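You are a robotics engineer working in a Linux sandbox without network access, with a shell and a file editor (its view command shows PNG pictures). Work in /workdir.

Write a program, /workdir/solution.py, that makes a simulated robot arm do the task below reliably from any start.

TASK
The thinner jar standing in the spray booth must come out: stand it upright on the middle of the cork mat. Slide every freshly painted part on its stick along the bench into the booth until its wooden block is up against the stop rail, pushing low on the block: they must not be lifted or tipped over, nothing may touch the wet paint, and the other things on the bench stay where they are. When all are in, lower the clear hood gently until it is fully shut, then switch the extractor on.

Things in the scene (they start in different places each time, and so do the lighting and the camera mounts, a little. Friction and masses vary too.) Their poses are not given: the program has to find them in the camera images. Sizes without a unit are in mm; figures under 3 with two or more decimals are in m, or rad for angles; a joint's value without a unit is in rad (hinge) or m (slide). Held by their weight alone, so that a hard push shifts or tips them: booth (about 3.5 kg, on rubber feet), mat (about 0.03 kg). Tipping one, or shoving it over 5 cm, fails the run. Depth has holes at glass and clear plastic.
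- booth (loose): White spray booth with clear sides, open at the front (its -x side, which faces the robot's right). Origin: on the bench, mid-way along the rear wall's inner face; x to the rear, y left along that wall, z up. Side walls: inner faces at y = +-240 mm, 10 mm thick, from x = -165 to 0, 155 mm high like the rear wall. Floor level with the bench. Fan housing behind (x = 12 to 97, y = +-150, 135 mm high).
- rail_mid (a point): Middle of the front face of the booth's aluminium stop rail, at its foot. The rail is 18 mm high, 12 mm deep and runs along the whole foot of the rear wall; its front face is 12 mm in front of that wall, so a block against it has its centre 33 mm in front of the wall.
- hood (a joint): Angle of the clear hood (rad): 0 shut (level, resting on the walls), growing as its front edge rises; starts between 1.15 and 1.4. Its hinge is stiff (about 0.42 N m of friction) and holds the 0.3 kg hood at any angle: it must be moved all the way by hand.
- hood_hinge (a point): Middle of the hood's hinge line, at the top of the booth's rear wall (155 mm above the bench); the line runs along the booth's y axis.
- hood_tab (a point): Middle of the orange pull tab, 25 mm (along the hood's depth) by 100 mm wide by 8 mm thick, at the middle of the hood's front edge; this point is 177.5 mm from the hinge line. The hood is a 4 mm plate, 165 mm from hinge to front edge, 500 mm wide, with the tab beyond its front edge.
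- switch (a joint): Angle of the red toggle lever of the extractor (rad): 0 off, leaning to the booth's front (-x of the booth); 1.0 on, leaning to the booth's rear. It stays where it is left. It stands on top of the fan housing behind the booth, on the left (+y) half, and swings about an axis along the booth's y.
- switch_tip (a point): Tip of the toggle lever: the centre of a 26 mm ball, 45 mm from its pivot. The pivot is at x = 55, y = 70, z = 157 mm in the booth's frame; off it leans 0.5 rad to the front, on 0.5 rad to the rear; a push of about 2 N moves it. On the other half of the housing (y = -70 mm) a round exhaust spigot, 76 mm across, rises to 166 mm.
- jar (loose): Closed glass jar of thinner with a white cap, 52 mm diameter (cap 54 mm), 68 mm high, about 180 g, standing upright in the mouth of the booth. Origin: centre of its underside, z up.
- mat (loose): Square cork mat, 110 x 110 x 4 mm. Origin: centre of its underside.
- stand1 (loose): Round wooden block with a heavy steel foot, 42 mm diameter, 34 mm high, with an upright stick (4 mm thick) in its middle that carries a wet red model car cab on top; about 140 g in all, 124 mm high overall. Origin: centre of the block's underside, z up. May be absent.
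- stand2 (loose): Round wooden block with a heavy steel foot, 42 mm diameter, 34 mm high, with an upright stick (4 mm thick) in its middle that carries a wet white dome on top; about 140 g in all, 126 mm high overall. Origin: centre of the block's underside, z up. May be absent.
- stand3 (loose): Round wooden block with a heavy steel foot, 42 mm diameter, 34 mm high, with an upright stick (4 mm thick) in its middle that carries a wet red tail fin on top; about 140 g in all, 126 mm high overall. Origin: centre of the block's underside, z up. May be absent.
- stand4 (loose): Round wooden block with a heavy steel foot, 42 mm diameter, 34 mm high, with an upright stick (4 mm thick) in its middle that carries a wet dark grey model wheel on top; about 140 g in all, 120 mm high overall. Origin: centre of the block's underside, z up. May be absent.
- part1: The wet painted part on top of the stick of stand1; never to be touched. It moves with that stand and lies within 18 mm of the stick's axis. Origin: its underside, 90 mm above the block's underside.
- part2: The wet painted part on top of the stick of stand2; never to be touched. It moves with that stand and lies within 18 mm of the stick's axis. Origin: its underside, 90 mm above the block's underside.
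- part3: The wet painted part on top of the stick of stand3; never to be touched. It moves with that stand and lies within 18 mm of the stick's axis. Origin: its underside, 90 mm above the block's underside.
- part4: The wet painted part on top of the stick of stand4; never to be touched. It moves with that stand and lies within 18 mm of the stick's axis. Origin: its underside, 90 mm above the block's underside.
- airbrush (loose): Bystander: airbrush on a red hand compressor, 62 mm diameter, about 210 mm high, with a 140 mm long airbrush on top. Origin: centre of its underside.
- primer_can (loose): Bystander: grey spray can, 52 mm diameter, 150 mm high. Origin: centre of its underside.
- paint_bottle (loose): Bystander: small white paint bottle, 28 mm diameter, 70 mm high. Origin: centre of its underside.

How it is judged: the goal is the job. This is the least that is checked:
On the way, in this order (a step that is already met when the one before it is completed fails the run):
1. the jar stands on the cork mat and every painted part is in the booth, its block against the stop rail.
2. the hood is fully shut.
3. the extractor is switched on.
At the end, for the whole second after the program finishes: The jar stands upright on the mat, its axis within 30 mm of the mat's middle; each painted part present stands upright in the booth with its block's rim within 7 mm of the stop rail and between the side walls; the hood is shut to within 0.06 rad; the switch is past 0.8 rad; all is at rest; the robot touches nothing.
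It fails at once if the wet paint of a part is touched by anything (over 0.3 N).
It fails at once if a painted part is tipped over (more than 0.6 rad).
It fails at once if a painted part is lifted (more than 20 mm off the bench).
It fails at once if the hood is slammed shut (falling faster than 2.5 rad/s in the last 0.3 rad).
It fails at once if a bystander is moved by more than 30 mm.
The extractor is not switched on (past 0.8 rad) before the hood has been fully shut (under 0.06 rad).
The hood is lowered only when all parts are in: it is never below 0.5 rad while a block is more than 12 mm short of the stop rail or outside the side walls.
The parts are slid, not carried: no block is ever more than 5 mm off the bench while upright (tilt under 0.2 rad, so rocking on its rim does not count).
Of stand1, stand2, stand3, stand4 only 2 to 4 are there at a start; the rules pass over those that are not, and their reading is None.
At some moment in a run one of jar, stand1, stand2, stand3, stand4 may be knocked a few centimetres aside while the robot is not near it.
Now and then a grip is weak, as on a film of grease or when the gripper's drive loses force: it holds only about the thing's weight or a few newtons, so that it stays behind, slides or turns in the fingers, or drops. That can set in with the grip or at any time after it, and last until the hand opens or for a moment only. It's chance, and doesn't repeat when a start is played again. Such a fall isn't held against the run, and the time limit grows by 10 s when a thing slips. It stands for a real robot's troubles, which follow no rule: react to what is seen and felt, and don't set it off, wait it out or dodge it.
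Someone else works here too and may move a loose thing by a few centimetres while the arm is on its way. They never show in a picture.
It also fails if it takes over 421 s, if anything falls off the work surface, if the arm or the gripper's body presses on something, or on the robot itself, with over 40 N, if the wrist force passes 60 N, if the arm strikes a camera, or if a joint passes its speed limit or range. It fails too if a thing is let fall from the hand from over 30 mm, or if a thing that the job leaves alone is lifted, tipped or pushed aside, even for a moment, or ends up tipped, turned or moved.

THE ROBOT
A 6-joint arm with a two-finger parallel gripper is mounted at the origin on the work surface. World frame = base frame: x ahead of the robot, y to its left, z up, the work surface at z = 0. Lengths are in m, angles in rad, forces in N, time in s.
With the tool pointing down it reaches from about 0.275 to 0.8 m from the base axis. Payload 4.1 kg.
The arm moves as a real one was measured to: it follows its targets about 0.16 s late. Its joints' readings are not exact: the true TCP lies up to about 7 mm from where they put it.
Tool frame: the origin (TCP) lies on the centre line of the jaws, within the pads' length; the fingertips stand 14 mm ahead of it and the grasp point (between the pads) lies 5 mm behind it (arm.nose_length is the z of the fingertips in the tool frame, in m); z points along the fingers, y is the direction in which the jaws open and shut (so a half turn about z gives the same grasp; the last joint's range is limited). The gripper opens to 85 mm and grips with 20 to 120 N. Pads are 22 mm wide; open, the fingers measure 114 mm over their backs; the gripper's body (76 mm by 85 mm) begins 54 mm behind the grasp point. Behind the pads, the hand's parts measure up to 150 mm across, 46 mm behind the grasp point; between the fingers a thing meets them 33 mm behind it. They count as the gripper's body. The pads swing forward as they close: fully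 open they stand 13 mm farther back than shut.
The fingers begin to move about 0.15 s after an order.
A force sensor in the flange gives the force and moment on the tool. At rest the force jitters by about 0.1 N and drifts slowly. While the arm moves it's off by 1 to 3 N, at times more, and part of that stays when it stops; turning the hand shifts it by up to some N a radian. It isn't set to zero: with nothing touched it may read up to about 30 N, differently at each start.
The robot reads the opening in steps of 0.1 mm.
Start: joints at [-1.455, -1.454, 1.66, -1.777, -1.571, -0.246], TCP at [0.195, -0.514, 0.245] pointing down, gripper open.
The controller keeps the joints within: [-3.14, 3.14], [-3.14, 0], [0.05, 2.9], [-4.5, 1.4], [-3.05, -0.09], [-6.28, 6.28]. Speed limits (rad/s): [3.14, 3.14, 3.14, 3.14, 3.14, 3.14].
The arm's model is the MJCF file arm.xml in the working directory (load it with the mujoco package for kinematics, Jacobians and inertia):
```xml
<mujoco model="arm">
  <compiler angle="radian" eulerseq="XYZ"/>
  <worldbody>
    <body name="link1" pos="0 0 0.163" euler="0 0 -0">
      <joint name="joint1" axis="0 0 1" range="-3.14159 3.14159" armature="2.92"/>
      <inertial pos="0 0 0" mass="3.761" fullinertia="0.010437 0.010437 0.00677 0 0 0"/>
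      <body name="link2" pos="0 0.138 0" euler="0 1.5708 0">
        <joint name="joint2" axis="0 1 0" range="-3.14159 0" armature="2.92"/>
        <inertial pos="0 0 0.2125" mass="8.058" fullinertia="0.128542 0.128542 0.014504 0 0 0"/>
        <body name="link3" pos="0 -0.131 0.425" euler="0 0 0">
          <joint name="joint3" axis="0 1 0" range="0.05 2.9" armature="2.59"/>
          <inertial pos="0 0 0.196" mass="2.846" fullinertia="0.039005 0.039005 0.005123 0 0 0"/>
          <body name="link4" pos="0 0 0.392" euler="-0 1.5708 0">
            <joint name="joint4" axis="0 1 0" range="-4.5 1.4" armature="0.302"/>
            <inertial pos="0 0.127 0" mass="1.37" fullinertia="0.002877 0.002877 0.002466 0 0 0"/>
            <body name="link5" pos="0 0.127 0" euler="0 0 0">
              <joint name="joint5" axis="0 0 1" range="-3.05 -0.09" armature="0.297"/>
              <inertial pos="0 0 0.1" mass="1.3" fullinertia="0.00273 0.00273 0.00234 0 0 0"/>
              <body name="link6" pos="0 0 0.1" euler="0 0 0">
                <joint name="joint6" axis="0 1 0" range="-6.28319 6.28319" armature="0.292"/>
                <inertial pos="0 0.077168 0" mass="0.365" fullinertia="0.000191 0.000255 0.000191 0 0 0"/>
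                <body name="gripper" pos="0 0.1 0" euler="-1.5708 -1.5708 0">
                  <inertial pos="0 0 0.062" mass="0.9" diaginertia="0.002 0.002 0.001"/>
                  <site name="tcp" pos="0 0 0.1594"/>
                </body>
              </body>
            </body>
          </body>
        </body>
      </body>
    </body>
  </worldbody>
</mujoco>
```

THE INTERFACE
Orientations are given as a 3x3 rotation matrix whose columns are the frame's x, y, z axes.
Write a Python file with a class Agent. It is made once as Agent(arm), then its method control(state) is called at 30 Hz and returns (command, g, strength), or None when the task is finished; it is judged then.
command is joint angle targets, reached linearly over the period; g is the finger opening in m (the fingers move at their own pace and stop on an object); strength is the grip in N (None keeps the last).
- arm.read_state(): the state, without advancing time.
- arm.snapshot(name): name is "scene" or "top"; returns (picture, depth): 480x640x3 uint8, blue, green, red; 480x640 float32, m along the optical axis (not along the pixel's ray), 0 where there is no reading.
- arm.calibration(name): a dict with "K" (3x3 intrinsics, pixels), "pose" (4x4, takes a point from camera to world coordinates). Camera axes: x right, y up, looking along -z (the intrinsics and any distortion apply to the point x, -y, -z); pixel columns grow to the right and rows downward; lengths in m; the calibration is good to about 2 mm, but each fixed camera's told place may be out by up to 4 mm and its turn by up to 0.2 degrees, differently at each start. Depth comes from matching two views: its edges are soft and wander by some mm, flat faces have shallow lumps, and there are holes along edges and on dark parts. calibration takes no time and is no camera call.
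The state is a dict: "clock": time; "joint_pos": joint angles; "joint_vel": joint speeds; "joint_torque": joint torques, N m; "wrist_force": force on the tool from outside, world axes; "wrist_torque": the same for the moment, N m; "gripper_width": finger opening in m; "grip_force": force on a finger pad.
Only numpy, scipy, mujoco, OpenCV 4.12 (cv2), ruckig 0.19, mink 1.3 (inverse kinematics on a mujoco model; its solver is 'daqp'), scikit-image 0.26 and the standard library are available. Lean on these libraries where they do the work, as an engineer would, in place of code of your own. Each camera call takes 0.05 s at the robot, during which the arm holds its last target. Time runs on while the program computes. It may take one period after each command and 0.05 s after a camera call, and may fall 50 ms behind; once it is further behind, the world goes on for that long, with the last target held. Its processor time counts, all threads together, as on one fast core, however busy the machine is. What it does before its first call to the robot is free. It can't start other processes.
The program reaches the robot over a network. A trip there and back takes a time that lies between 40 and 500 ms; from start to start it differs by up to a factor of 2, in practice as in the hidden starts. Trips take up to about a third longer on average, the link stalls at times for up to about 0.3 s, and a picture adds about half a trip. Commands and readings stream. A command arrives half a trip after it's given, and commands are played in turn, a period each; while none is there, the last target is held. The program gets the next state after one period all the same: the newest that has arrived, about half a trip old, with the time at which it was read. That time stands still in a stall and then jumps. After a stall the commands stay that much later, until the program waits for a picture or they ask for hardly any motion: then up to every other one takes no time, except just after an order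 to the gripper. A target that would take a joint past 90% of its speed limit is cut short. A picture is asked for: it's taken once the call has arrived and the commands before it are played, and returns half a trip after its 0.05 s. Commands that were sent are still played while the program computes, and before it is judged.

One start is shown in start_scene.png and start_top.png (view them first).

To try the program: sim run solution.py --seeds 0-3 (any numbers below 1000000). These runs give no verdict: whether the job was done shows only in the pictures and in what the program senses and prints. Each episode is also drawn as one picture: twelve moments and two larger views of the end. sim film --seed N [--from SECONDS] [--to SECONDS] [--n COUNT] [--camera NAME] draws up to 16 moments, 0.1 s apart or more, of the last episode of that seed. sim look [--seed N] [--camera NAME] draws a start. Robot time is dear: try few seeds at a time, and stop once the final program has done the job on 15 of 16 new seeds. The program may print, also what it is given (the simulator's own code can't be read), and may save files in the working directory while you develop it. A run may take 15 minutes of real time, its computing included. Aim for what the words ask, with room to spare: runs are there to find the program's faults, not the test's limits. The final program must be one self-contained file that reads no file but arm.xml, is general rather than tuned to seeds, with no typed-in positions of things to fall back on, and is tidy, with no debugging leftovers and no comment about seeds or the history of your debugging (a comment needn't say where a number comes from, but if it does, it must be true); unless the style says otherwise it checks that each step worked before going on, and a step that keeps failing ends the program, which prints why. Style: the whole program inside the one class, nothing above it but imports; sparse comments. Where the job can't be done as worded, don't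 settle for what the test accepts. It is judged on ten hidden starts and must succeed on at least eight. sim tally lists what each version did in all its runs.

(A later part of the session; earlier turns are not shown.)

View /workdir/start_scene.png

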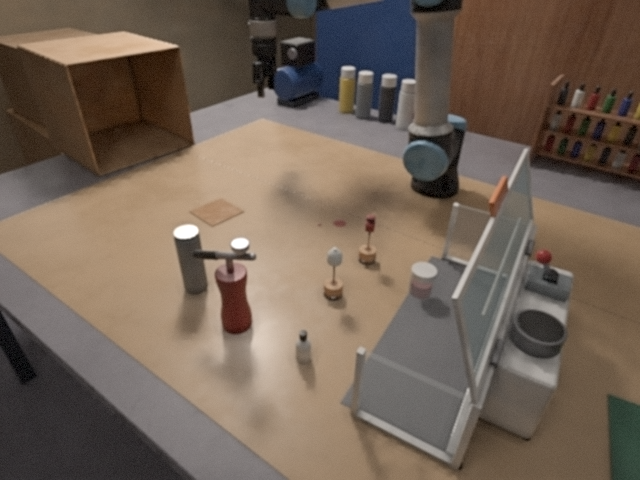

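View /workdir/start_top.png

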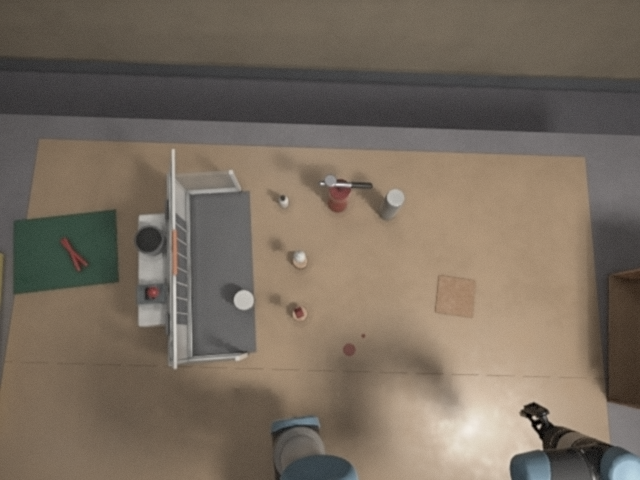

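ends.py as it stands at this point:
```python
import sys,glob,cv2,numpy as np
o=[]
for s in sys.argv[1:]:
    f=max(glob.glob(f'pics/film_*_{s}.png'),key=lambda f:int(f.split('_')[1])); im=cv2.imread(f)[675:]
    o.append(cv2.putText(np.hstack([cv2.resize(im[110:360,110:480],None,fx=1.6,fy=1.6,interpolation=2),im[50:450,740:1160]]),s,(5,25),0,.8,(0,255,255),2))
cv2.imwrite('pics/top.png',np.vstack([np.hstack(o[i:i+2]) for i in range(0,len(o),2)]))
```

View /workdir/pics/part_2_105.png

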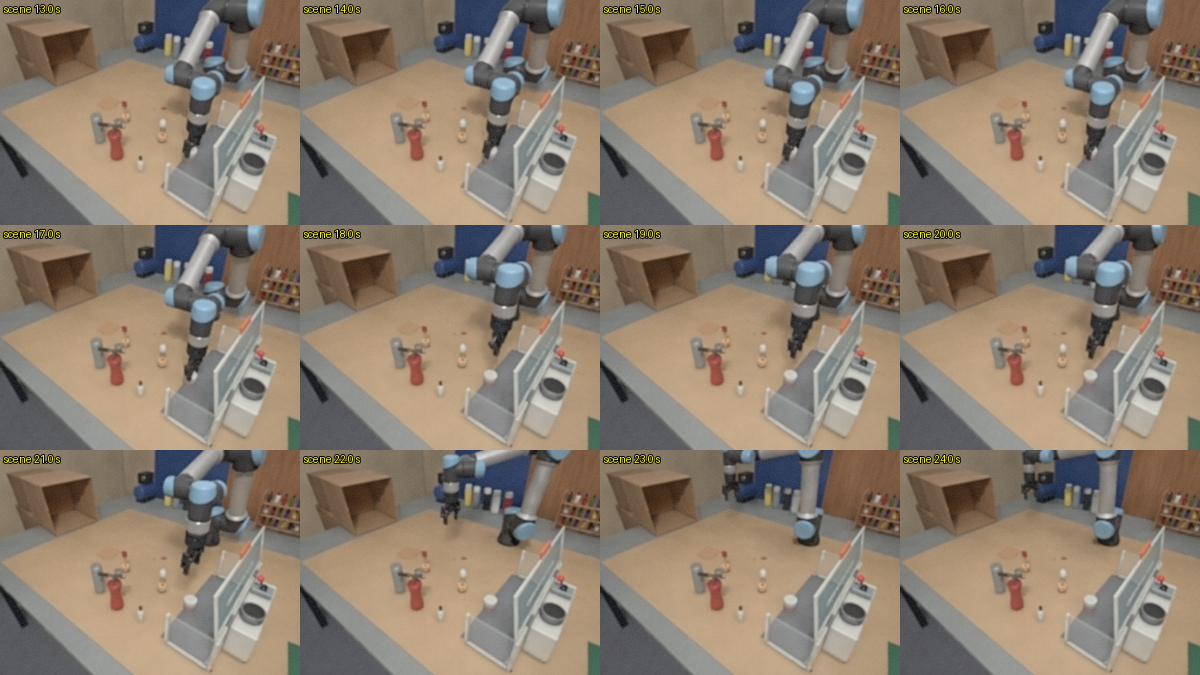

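```bash
cd /workdir; sim run solution.py --seeds 108-115 | grep -v drawn; python ends.py $(seq 108 115); sim tally | tail -4; sed -n '330,$p' solution.py
```

View /workdir/pics/top.png

```text
seed 108: ran (206.54 s, 1.41 s of it while the program computed)
  peaks (forces smoothed over 0.04 s; joint_speed as a share of its limit): {'wrist_N': 15.42, 'joint_speed': 0.42}; upsets: ['mat was moved 27 mm at 21.2 s', 'stand2 knocked at 70.7 s']
  printed:
    Done at 205 s with 4 parts in the booth.
seed 109: stopped at 29.78 s: the arm or the gripper's body pressed on something with over 40 N (29.78 s, 0.37 s of it while the program computed)
  peaks (forces smoothed over 0.04 s; joint_speed as a share of its limit): {'wrist_N': 37.0, 'joint_speed': 0.31}
seed 110: ran (250.92 s, 1.42 s of it while the program computed)
  peaks (forces smoothed over 0.04 s; joint_speed as a share of its limit): {'wrist_N': 25.03, 'joint_speed': 0.42}; upsets: ['stand2 knocked at 71.4 s']
  printed:
    The block did not meet the rail as expected; looking again.
    Done at 249 s with 4 parts in the booth.
seed 111: ran (43.42 s, 0.42 s of it while the program computed)
  peaks (forces smoothed over 0.04 s; joint_speed as a share of its limit): {'wrist_N': 9.66, 'joint_speed': 0.83}; upsets: ['jar knocked at 38.1 s']
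  printed:
    Stopped at 42 s: [ 0.514 -0.555  0.205] is out of reach
seed 112: ran (252.57 s, 1.73 s of it while the program computed)
  peaks (forces smoothed over 0.04 s; joint_speed as a share of its limit): {'wrist_N': 20.97, 'joint_speed': 0.54}; upsets: ['jar knocked at 57.4 s']
  printed:
    Done at 251 s with 4 parts in the booth.
seed 113: ran (178.07 s, 1.35 s of it while the program computed)
  peaks (forces smoothed over 0.04 s; joint_speed as a share of its limit): {'wrist_N': 22.01, 'joint_speed': 0.32}
  printed:
    The block did not meet the rail as expected; looking again.
    Stopped at 177 s: there is no room to push a part
seed 114: ran (44.95 s, 0.41 s of it while the program computed)
  peaks (forces smoothed over 0.04 s; joint_speed as a share of its limit): {'wrist_N': 15.24, 'joint_speed': 0.79}; upsets: ['jar knocked at 39.0 s']
  printed:
    Stopped at 43 s: [ 0.511 -0.542  0.201] is out of reach
seed 115: ran (184.57 s, 0.89 s of it while the program computed)
  peaks (forces smoothed over 0.04 s; joint_speed as a share of its limit): {'wrist_N': 18.93, 'joint_speed': 0.47}; upsets: ['jar knocked at 39.1 s']
  printed:
    Done at 183 s with 2 parts in the booth.
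8 run
version 6, dev.py: 1 runs, on seeds 10; peak wrist force 22 N, highest fall 0 mm, largest shift of a thing to be left alone 0 mm
version 7, dev.py: 3 runs, on seeds 0-2; peak wrist force 29 N, highest fall 0 mm, largest shift of a thing to be left alone 0 mm
version 8, dev.py: 1 runs, on seeds 7; peak wrist force 18 N, highest fall 0 mm, largest shift of a thing to be left alone 0 mm
version 9, solution.py as it stands: 16 runs, on seeds 100-115; peak wrist force 37 N, highest fall 0 mm, largest shift of a thing to be left alone 0 mm
        yield from self.move(*pose(first), 0.1)
        yield from self.settle()
        rest = self.state["wrist_force"]

        def jammed():
            return np.linalg.norm(self.state["wrist_force"] - rest) > 15

        yield from self.follow(lambda u: pose(first + u * (last - first)), 0.175 * (first - last), 0.045, jammed, 0.1)
        self.hood_felt = not jammed() and (yield from self.creep(-self.UP, 0.030, 0.003))
        yield from self.move(self.p + 0.06 * self.UP, R, 0.1)

    def flip_switch(self):
        self.opening = 0.008
        R = self.hand(self.booth[2], np.pi / 2)
        inward = self.inward()
        down = (self.arm.nose_length - 0.011) * self.UP
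        touching = self.felt(self.ball_off - (0.013 + self.PAD_HALF) * inward + down)
        start = touching - 0.018 * inward
        yield from self.travel(start, R, start[2] + 0.06)
        yield from self.move(start, R, 0.1)
        yield from self.move(touching + (self.BALL_THROW - 0.013) * inward, R, 0.03)
        self.switch_felt = yield from self.creep(inward, 0.028, 0.002)
        yield from self.move(self.p - 0.015 * inward, R, 0.05)
        yield from self.move(self.p + 0.06 * self.UP, R, 0.15)

    def felt(self, p):
        """A point seen on the booth, corrected by where the bench and the rail were felt."""
        return p + (self.rail_error or 0.0) * self.inward() + (self.height_error or 0.0) * self.UP

    # ---- motion ----

    def tcp(self):
        self.data.qpos[:] = self.state["joint_pos"]
        mujoco.mj_kinematics(self.model, self.data)
        site = self.data.site("tcp")
        return site.xpos.copy(), site.xmat.reshape(3, 3).copy()

    def hand(self, heading, pitch):
        """Fingers pointing along the heading and down by the pitch, jaws level."""
        c, s = np.cos(heading), np.sin(heading)
        z = np.array([c * np.cos(pitch), s * np.cos(pitch), -np.sin(pitch)])
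        y = self.jaw_sign * np.array([-s, c, 0])
        return np.column_stack([np.cross(y, z), y, z])

    @staticmethod
    def back_along(p, R, z):
        return p + R[:, 2] * (z - p[2]) / R[2, 2]

    def aim(self, p, R):
        self.ik_task.set_target(mink.SE3.from_rotation_and_translation(mink.SO3.from_matrix(R), p))
        for _ in range(2):
            step = mink.solve_ik(self.ik, [self.ik_task], 1.0, "daqp", damping=1e-6, limits=self.ik_limits)
            self.ik.integrate_inplace(step, 1.0)
        if np.linalg.norm(self.ik_task.compute_error(self.ik)) > 0.003:
            raise RuntimeError(f"{np.round(p, 3)} is out of reach")
        self.p, self.R = p, R
        return self.ik.q

    def follow(self, pose, length, speed, stop=None, acceleration=0.8):
        """Runs pose(u) from u = 0 to 1; on stop(), returns to where the hand was then."""
        if length < 1e-4:
            return
        profile = ruckig.InputParameter(1)
        profile.target_position = [length]
        profile.max_velocity, profile.max_acceleration, profile.max_jerk = [speed], [acceleration], [5.0]
        timing = ruckig.Trajectory(1)
        ruckig.Ruckig(1).calculate(profile, timing)
        for t in np.arange(self.DT, timing.duration + self.DT, self.DT):
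            if stop and stop():
                yield from self.move(*self.tcp())
                return
            yield self.aim(*pose(timing.at_time(min(t, timing.duration))[0][0] / length))

    def move(self, p, R, speed=0.45, stop=None):
        p0, R0 = self.p, self.R
        turn = Rotation.from_matrix(R @ R0.T).as_rotvec()
        length = max(np.linalg.norm(p - p0), 0.3 * np.linalg.norm(turn))
        yield from self.follow(lambda u: (p0 + u * (p - p0), Rotation.from_rotvec(u * turn).as_matrix() @ R0),
                               length, speed, stop)

    def travel(self, p, R, z=TRAVEL_Z):
        """Goes to the point at height z over p, clear of what stands on the bench."""
        if self.p[2] < self.TRAVEL_Z - 0.01:
            yield from self.move(self.back_along(self.p, self.R, self.TRAVEL_Z), self.R, 0.25)
        goal = np.array([p[0], p[1], z])
        if z > self.TRAVEL_Z + 0.05:
            yield from self.move(self.from_booth([-0.33, self.to_booth(p)[1], z]), R)
        yield from self.move(goal, R)

    def settle(self):
        for _ in range(90):
            yield self.ik.q
            if np.abs(self.state["joint_pos"] - self.ik.q).max() < 4e-4:
                return

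    def set_opening(self, width):
        yield from self.settle()
        self.opening = width
        began = self.state["clock"]
        while self.state["clock"] < began + 1.6:
            yield self.ik.q

    def creep(self, direction, distance, speed, rest=None):
        """Feels along a direction; True, with the hand at the contact, if something resists."""
        yield from self.settle()
        start, R = self.p, self.R
        limit = 6 if rest is None else 9
        rest = self.state["wrist_force"] if rest is None else rest
        history = [(rest - self.state["wrist_force"]) @ direction] * 24
        sent, deadline = 0.0, self.state["clock"] + 3 * distance / speed + 2
        while self.state["clock"] < deadline:
            gone = (self.tcp()[0] - start) @ direction
            resistance = (rest - self.state["wrist_force"]) @ direction
            if resistance > min(np.mean(history[-24:-10]) + 2.8, limit):
                yield self.aim(start + (gone - 0.0002) * direction, R)
                return True
            if gone > distance - 0.0003:
                break
            history.append(resistance)
            # The lead over the measured position bounds the force, however late the readings are.
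            sent = min(sent + speed * self.DT, gone + 0.55 * speed, distance)
            yield self.aim(start + sent * direction, R)
        return False

    # ---- geometry ----

    def inward(self):
        return np.array([np.cos(self.booth[2]), np.sin(self.booth[2]), 0])

    def to_booth(self, points, booth=None):
        x, y, yaw = self.booth if booth is None else booth
        return (np.asarray(points) - [x, y, 0]) @ Rotation.from_euler("z", yaw).as_matrix()

    def from_booth(self, points, booth=None):
        x, y, yaw = self.booth if booth is None else booth
        return np.asarray(points) @ Rotation.from_euler("z", yaw).as_matrix().T + [x, y, 0]

    @staticmethod
    def box_distance(points, low, high):
        out = np.maximum(np.asarray(low) - points, points - np.asarray(high))
        return np.linalg.norm(np.maximum(out, 0), axis=-1) + np.minimum(out.max(axis=-1), 0)

    @staticmethod
    def hand_boxes(opening):
        """Fingers, links, knuckles, body and wrist as (low, high) corners in the tool frame."""
        slabs = ((0.012, opening / 2 + 0.015, -0.03, 0.014), (0.020, opening / 2 + 0.033, -0.04, -0.02),
                 (0.020, 0.075, -0.085, -0.04), (0.038, 0.043, -0.16, -0.059), (0.048, 0.048, -0.32, -0.16))
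        return [((-x, -y, back), (x, y, front)) for x, y, back, front in slabs]

    def clearance(self, p, R, opening, points):
        local = (points - p) @ R
        return min(self.box_distance(local, *box).min() for box in self.hand_boxes(opening))

    def obstacles(self, skip_stand=None, with_jar=True, with_booth=True):
        def ring(centre, radius, z):
            angles = np.linspace(0, 2 * np.pi, 12, endpoint=False)
            return centre + np.column_stack([radius * np.cos(angles), radius * np.sin(angles), np.full(12, z)])

        parts = [self.clutter]
        for i, stand in enumerate(self.stands):
            if i != skip_stand:
                shape = ((0.021, 0.015), (0.021, 0.034), (0.002, 0.06), (0.018, 0.09), (0.018, 0.108), (0.018, 0.126))
                parts += [ring(stand, radius, z) for radius, z in shape]
        if with_jar:
            parts += [ring(self.jar, 0.027, z) for z in (0.03, 0.072)]
        if with_booth:
            sides = itertools.product(np.linspace(-0.165, 0, 9), (-0.24, 0.24), np.linspace(0.02, self.HINGE_Z, 7))
            rear = itertools.product([0], np.linspace(-0.24, 0.24, 17), (0.05, 0.1, self.HINGE_Z))
            hood = [(-r * np.cos(self.hood), y, self.HINGE_Z + r * np.sin(self.hood))
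                    for r, half in ((0.08, 0.25), (0.165, 0.25), (0.19, 0.05))
                    for y in np.arange(-half, half + 0.001, 0.025)]
            parts.append(self.from_booth([*sides, *rear, *hood]))
        return np.vstack(parts)

    # ---- perception ----

    def survey(self):
        """Withdraws the arm and finds everything."""
        if self.booth is not None:
            yield from self.travel(self.home, self.hand(self.booth[2], np.pi / 2), self.home[2])
        for _ in range(3):
            yield from self.settle()
            picture, top = self.picture, self.top = self.capture("top", 3)
            scene = self.capture("scene", 1)[1]
            if self.booth is None:
                self.booth = self.fit_booth(self.guess_booth(top[0]), picture, top, scene)
            booth = self.fit_booth(self.booth, picture, top, scene)
            if self.shifted(booth):
                self.booth, self.rail_error, self.seats = booth, None, []
            self.hood = self.find_hood(top, scene)
            points = self.loose_points(top)
            jar = self.find_jar(points, len(top))
            mat = self.find_mat(picture, top)
            shut_in = self.hood < 0.5 and self.stands is not None
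            stands = self.stands if shut_in else self.find_stands(points, len(top), jar, picture)
            counted = 2 <= len(stands) <= 4 and (self.stands is None or len(stands) >= len(self.stands))
            if jar is not None and mat is not None and counted:
                self.jar, self.mat, self.stands = jar, mat, stands
                self.clutter = self.find_clutter(points)
                self.seats = [seat for seat in self.seats if np.linalg.norm(stands - seat, axis=1).min() < 0.006]
                yield self.ik.q
                return
        raise RuntimeError("cannot see " + ("the jar upright" if jar is None else "the mat" if mat is None
                                            else "every part upright"))

    def glance(self):
        """Updates what can be seen past the arm; False if only a survey can tell where things are."""
        yield from self.settle()
        picture, top = self.capture("top", 2)
        scene = self.capture("scene", 1)[1]
        masked = cKDTree(np.argwhere(self.robot_mask("top"))[::3, ::-1])

        def in_view(p, radius, heights):
            pixels, scale = self.project("top", p + np.outer(heights, self.UP))
            return (masked.query(pixels)[0] > radius * scale).all()

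        sure = not self.shifted(self.fit_booth(self.booth, picture, top, scene))
        points = self.loose_points(top)
        jar = self.find_jar(points, len(top))
        if jar is None:
            sure &= not in_view(self.jar, 0.03, [self.JAR_HEIGHT])
        elif in_view(jar, 0.03, [self.JAR_HEIGHT]) or np.linalg.norm(jar - self.jar) > 0.02:
            self.jar = jar
        if self.hood > 0.5:
            above = self.match(self.find_stands(points, len(top), self.jar, picture))
            aside = self.match(self.find_stands(self.loose_points(scene), 1, self.jar))
            for i, stand in enumerate(self.stands):
                found = above.get(i, aside.get(i, stand))
                clear = in_view(found, 0.022, [0.03, 0.11])
                sure &= i in above or not clear
                if (clear and i in above) or np.linalg.norm(found - stand) > 0.022:
                    self.stands[i] = found
        self.clutter = np.vstack([self.clutter, self.find_clutter(points)])
        yield self.ik.q
        return sure

    def shifted(self, booth):
        return np.linalg.norm((booth - self.booth) * [1, 1, 0.2]) > 0.015

    def match(self, found):
        gaps = np.minimum(np.linalg.norm(self.stands[:, None] - found[None], axis=2), 0.08)
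        return {i: found[j] for i, j in zip(*linear_sum_assignment(gaps)) if gaps[i, j] < 0.08}

    def capture(self, name, frames):
        """The mean picture, and a world point per frame and pixel: NaN at holes and on the robot."""
        shots = [self.arm.snapshot(name) for _ in range(frames)]
        depth = np.array([shot[1] for shot in shots])
        depth[depth == 0] = np.nan
        if name not in self.cameras:
            calibration = self.arm.calibration(name)
            self.cameras[name] = calibration["K"], np.array(calibration["pose"])
            self.level(name, self.unproject(name, depth))
        depth[:, self.robot_mask(name)] = np.nan
        return np.mean([shot[0] for shot in shots], axis=0, dtype=np.float32), self.unproject(name, depth)

    def rays(self, name, u, v):
        K, pose = self.cameras[name]
        return np.stack([(u - K[0, 2]) / K[0, 0], (K[1, 2] - v) / K[1, 1], -np.ones_like(u)], axis=-1) @ pose[:3, :3].T

    def unproject(self, name, depth):
        v, u = np.indices(depth.shape[1:], dtype=float)
        return self.cameras[name][1][:3, 3] + self.rays(name, u, v) * depth[..., None]

    def on_plane(self, u, v, z):
        """Where the top camera's pixels meet the plane at height z."""
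        eye, rays = self.cameras["top"][1][:3, 3], self.rays("top", np.asarray(u, float), np.asarray(v, float))
        return eye + rays * (z - eye[2]) / rays[..., 2:]

    def project(self, name, points):
        """Pixels of the points, and their scale in pixels per metre."""
        K, pose = self.cameras[name]
        local = (points - pose[:3, 3]) @ pose[:3, :3]
        scale = K[0, 0] / np.maximum(-local[:, 2], 0.05)
        return K[:2, 2] + local[:, :2] * [1, -1] * scale[:, None], scale

    def level(self, name, cloud):
        """Corrects a camera's tilt and height so that the bench lies at z = 0."""
        points = cloud.reshape(-1, 3)[::5]
        points = points[(np.abs(points[:, 2]) < 0.018) & (points[:, 0] > 0.1) & (np.hypot(*points.T[:2]) < 0.85)]
        for _ in range(3):
            design = np.column_stack([points[:, :2], np.ones(len(points))])
            plane = np.linalg.lstsq(design, points[:, 2], rcond=None)[0]
            points = points[np.abs(design @ plane - points[:, 2]) < 0.008]
        pose = self.cameras[name][1]
        pose[:3, :3] = Rotation.from_rotvec([-plane[1], plane[0], 0]).as_matrix() @ pose[:3, :3]
        pose[2, 3] -= plane @ [pose[0, 3], pose[1, 3], 1]

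    def robot_mask(self, name):
        p, R = self.tcp()
        mask = np.zeros((480, 640), np.uint8)
        joints = list(self.data.xpos)
        joints.insert(3, joints[2] + 0.425 * self.data.xmat[2].reshape(3, 3)[:, 2])
        for a, b, radius in zip(joints, joints[1:], (0.11, 0.1, 0.095, 0.095, 0.08, 0.08, 0.08, 0.065)):
            for pixel, scale in zip(*self.project(name, np.linspace(a, b, 12))):
                cv2.circle(mask, pixel.astype(int).tolist(), int(radius * scale), 1, -1)
        for low, high in self.hand_boxes(self.state["gripper_width"]):
            corners = np.array(list(itertools.product(*zip(np.subtract(low, 0.012), np.add(high, 0.012)))))
            cv2.fillConvexPoly(mask, cv2.convexHull(self.project(name, p + corners @ R.T)[0].astype(np.int32)), 1)
        return mask > 0

    def rectify(self, picture, xs, ys, z, booth=None):
        """World points of a level grid in the booth's frame, and the top picture's log colours there."""
        grid = self.from_booth(np.stack(np.broadcast_arrays(xs[None], ys[:, None], z), axis=-1), booth)
        pixels = self.project("top", grid.reshape(-1, 3))[0].reshape(len(ys), len(xs), 2).astype(np.float32)
        return grid, np.log(cv2.remap(picture, pixels, None, cv2.INTER_LINEAR) + 1)

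    def fit_booth(self, booth, picture, top, scene):
        """Fits rear wall, fan housing and spigot to the clouds; the floor's front edge sharpens the yaw."""
        def misfit(pose, points):
            local = self.to_booth(points, pose)
            spigot = np.maximum(np.hypot(local[:, 0] - 0.055, local[:, 1] + 0.07) - 0.038, local[:, 2] - 0.166)
            return np.min([self.box_distance(local, (0, -0.25, -1), (0.012, 0.25, self.HINGE_Z)),
                           self.box_distance(local, (0, -0.15, -1), (0.097, 0.15, 0.135)), spigot], axis=0)

        def near(pose, band):
            x, y, z = self.to_booth(points, pose).T
            modelled = (z < 0.125) | ((z < 0.15) & ((x < 0.015) | (y < 0.02)))
            chosen = points[modelled & (np.abs(misfit(pose, points)) < band)]
            if len(chosen) < 300:
                raise RuntimeError("cannot see the booth")
            return chosen[::1 + len(chosen) // 3000]

        points = np.vstack([top.reshape(-1, 3)[::2], scene.reshape(-1, 3)[::2]])
        points = points[(points[:, 2] > 0.03) & (np.hypot(*(points[:, :2] - booth[:2]).T) < 0.35)]
        booth = least_squares(misfit, booth, args=(near(booth, 0.04),), loss="cauchy", f_scale=0.003).x

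        grid, colour = self.rectify(picture, np.arange(-0.22, -0.15, 0.001), np.arange(-0.22, 0.22, 0.003), 0.0, booth)
        step = -ndimage.gaussian_filter1d(colour[..., 2] - colour[..., 0], 2.5, axis=1, order=1)
        edge = grid[np.arange(len(grid)), step.argmax(axis=1)][step.max(axis=1) > 0.012]
        yaw = booth[2]
        if len(edge) > 60:
            x, y, _ = self.to_booth(edge, booth).T
            yaw -= np.arctan(siegelslopes(x, y)[0])
        chosen = near(booth, 0.012)
        place = least_squares(lambda xy: misfit([*xy, yaw], chosen), booth[:2], loss="cauchy", f_scale=0.003).x
        return np.array([*place, yaw])

    def find_hood(self, top, scene):
        x, y, z = (self.to_booth(np.vstack([top.reshape(-1, 3), scene.reshape(-1, 3)])) - self.HINGE_Z * self.UP).T
        edge = (np.abs(np.hypot(x, z) - 0.17) < 0.025) & (np.abs(y) < 0.2) & (z > -0.015) & (x < 0.02)
        if edge.sum() < 20:
            raise RuntimeError("cannot see the hood")
        return np.median(np.arctan2(z[edge], -x[edge]))

    @staticmethod
    def guess_booth(cloud):
        """From the fan housing's top, the largest patch at its height; the booth opens to the right."""
        x, y, z = np.moveaxis(cloud, -1, 0)
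        patch = ndimage.binary_opening((z > 0.11) & (z < 0.18) & (x > 0.2) & (np.hypot(x, y) < 0.95), iterations=3)
        labels, count = ndimage.label(patch)
        if not count:
            raise RuntimeError("cannot see the booth")
        housing = cloud[labels == np.bincount(labels[patch]).argmax()]
        centre, (a, b), degrees = cv2.minAreaRect(housing[:, :2].astype(np.float32))
        yaw = np.radians(degrees + 90 * (a > b)) % np.pi
        return np.array([centre[0] - 0.055 * np.cos(yaw), centre[1] - 0.055 * np.sin(yaw), yaw])

    def loose_points(self, cloud):
        """Points above the bench that do not belong to the booth."""
        points = cloud[(cloud[..., 2] > 0.018) & (cloud[..., 2] < 0.3)]
        points = points[(points[:, 0] > 0.15) & (np.hypot(*points.T[:2]) < 0.95)]
        x, y, z = self.to_booth(points).T
        within = (x > -0.2) & (x < 0.13) & (np.abs(y) < 0.275)
        return points[~(within & ((x > -0.022) | (np.abs(y) > 0.22) | (z > 0.14)))]

    @staticmethod
    def centre_on(points, guess, radius):
        for _ in range(5):
            near = points[np.hypot(*(points - guess).T[:2]) < radius]
            guess = near.mean(axis=0) * [1, 1, 0]
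        return guess

    def find_jar(self, points, frames):
        cap = points[(points[:, 2] > 0.056) & (points[:, 2] < 0.082) & (np.hypot(*points.T[:2]) < 0.85)]
        if len(cap) == 0:
            return None
        counts = cKDTree(cap[:, :2]).query_ball_point(cap[::4, :2], 0.028, return_length=True)
        if counts.max() < 120 * frames:
            return None
        return self.centre_on(cap, cap[::4][counts.argmax()], 0.036)

    def find_stands(self, points, frames, jar, picture=None):
        """Small clusters at the height of the paint, over a block, with nothing taller beside them."""
        if jar is not None:
            points = points[np.hypot(*(points - jar).T[:2]) > 0.034]
        tall = cKDTree(points[points[:, 2] > 0.14, :2])
        paint = points[(points[:, 2] > 0.075) & (points[:, 2] < 0.135) & (np.hypot(*points.T[:2]) < 0.8)]
        paint = paint[(tall.query(paint[:, :2])[0] > 0.035) & (self.to_booth(paint)[:, 0] < -0.08)]
        stands = [] if picture is None else self.find_blocks(picture)
        while len(paint):
            counts = cKDTree(paint[:, :2]).query_ball_point(paint[:, :2], 0.015, return_length=True)
            if counts.max() < 4 * frames:
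                break
            centre = self.centre_on(paint, paint[counts.argmax()], 0.02)
            paint = paint[np.hypot(*(paint - centre).T[:2]) > 0.03]
            centre = self.centre_on(points, centre, 0.028)
            block = (np.hypot(*(points - centre).T[:2]) < 0.025) & (points[:, 2] < 0.045)
            if block.sum() > 25 * frames and all(np.linalg.norm(centre - other) > 0.03 for other in stands):
                stands.append(centre)
        return np.reshape(stands, (-1, 3))

    def find_blocks(self, picture):
        """Wood against the booth's grey floor, where the hood may hide the paint from above."""
        grid, colour = self.rectify(picture, np.arange(-0.15, -0.008, 0.002), np.arange(-0.23, 0.23, 0.002), 0.028)
        yellow, red = (ratio - np.median(ratio) for ratio in np.moveaxis(np.diff(colour), -1, 0))
        wood = ((yellow > 0.1) & (red > 0.06) & (red < 0.33)).astype(np.float32)
        x, y = np.meshgrid(*[np.arange(-14, 15) * 0.002] * 2)
        radius = np.hypot(x, y)
        # Only the front of the outline counts: the part overlaps the rear.
        template = np.where(radius < self.BLOCK_RADIUS, 1 - 0.7 * (x > 0), -1.0 * (x < 0) * (radius < 0.028))
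        score = cv2.filter2D(wood, -1, template / template[template > 0].sum(), borderType=cv2.BORDER_CONSTANT)
        blocks = []
        while score.max() > 0.35:
            blocks.append(grid[np.unravel_index(score.argmax(), score.shape)] * [1, 1, 0])
            score[np.hypot(*(grid - blocks[-1]).T[:2]).T < 0.034] = 0
        return blocks

    def find_clutter(self, points):
        known = cKDTree(np.vstack([self.stands, self.jar])[:, :2])
        x, y, _ = self.to_booth(points).T
        rest = (known.query(points[:, :2])[0] > 0.06) & (points[:, 2] > 0.03) & ((x < -0.08) | (np.abs(y) > 0.24))
        cells, counts = np.unique(np.round(points[rest] / 0.012), axis=0, return_counts=True)
        return cells[counts >= 4] * 0.012

    def find_mat(self, picture, cloud):
        """The flat square of the right size that is redder than the bench."""
        redness = cv2.GaussianBlur(np.log((picture[..., 2] + 1) / (picture[..., 1] + 1)), (0, 0), 1)
        coarse = ndimage.median_filter(redness[::8, ::8], 13)
        redness -= cv2.resize(coarse, redness.shape[::-1])
        flat = ~(np.abs(cloud[0, ..., 2]) > 0.02)
        best, best_error = None, 0.02
        for threshold in (0.018, 0.026, 0.036):
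            patch = cv2.morphologyEx(((redness > threshold) & flat).astype(np.uint8), cv2.MORPH_OPEN, np.ones((3, 3)))
            for outline in cv2.findContours(patch, cv2.RETR_EXTERNAL, cv2.CHAIN_APPROX_SIMPLE)[0]:
                corners = self.on_plane(*outline[:, 0].T, 0.004)[:, :2].astype(np.float32)
                centre, sides, _ = cv2.minAreaRect(corners)
                error = np.abs(np.subtract(sides, 0.11)).sum()
                if error < best_error and np.hypot(*centre) < 0.85 and cv2.contourArea(corners) > 0.006:
                    best, best_error = np.array([*centre, 0.0]), error
        return best

    def find_ball(self):
        """The red ball of the switch, in the latest survey's picture."""
        _, green, red = np.moveaxis(self.picture, -1, 0)
        v, u = np.nonzero(red > 1.45 * green + 5)
        points = self.on_plane(u, v, self.BALL_Z)
        x, y, _ = self.to_booth(points).T
        ball = points[(np.abs(x - 0.055) < 0.05) & (np.abs(y - 0.07) < 0.03)]
        if len(ball) < 15:
            raise RuntimeError("cannot see the switch")
        return np.array([*cv2.minEnclosingCircle(ball[:, :2].astype(np.float32))[0], self.BALL_Z])
```

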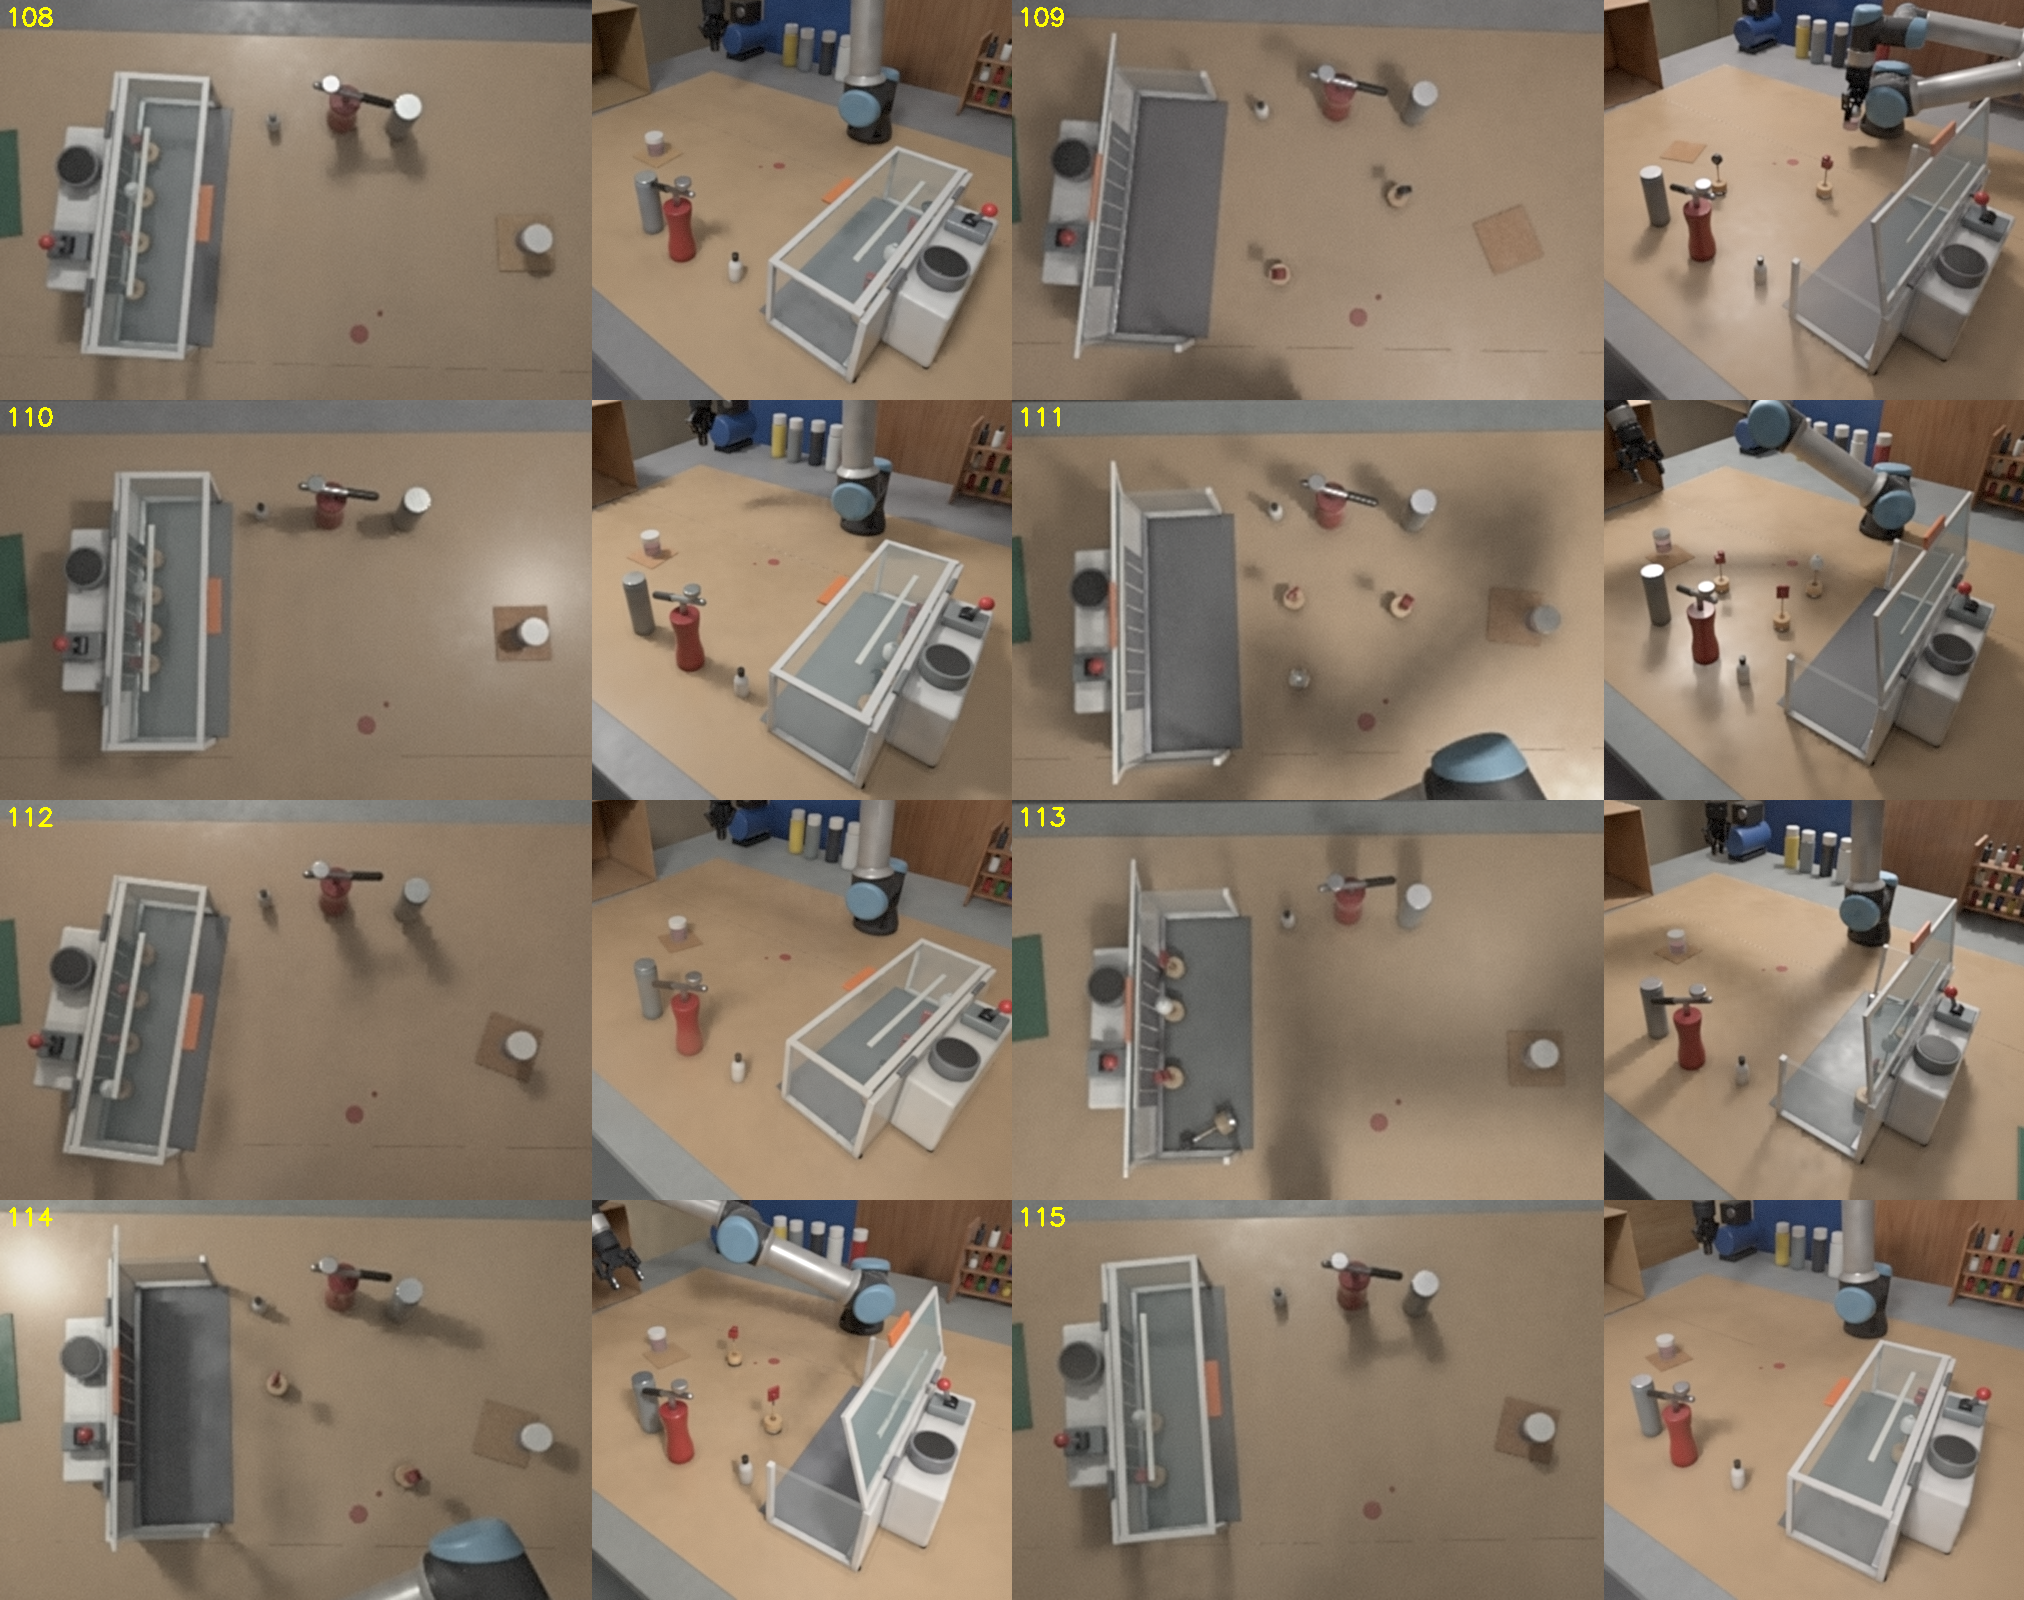

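```bash
cd /workdir; ls pics/film_*_1{09,10,13}.png; python - <<'E'
import cv2,glob,numpy as np
cv2.imwrite('pics/top.png',np.vstack([cv2.imread(glob.glob(f'pics/film_*_{s}.png')[0])[:675] for s in (109,110,113)]))
E
```

View /workdir/pics/top.png

```text
pics/film_36_109.png
pics/film_36_110.png
pics/film_36_113.png
```

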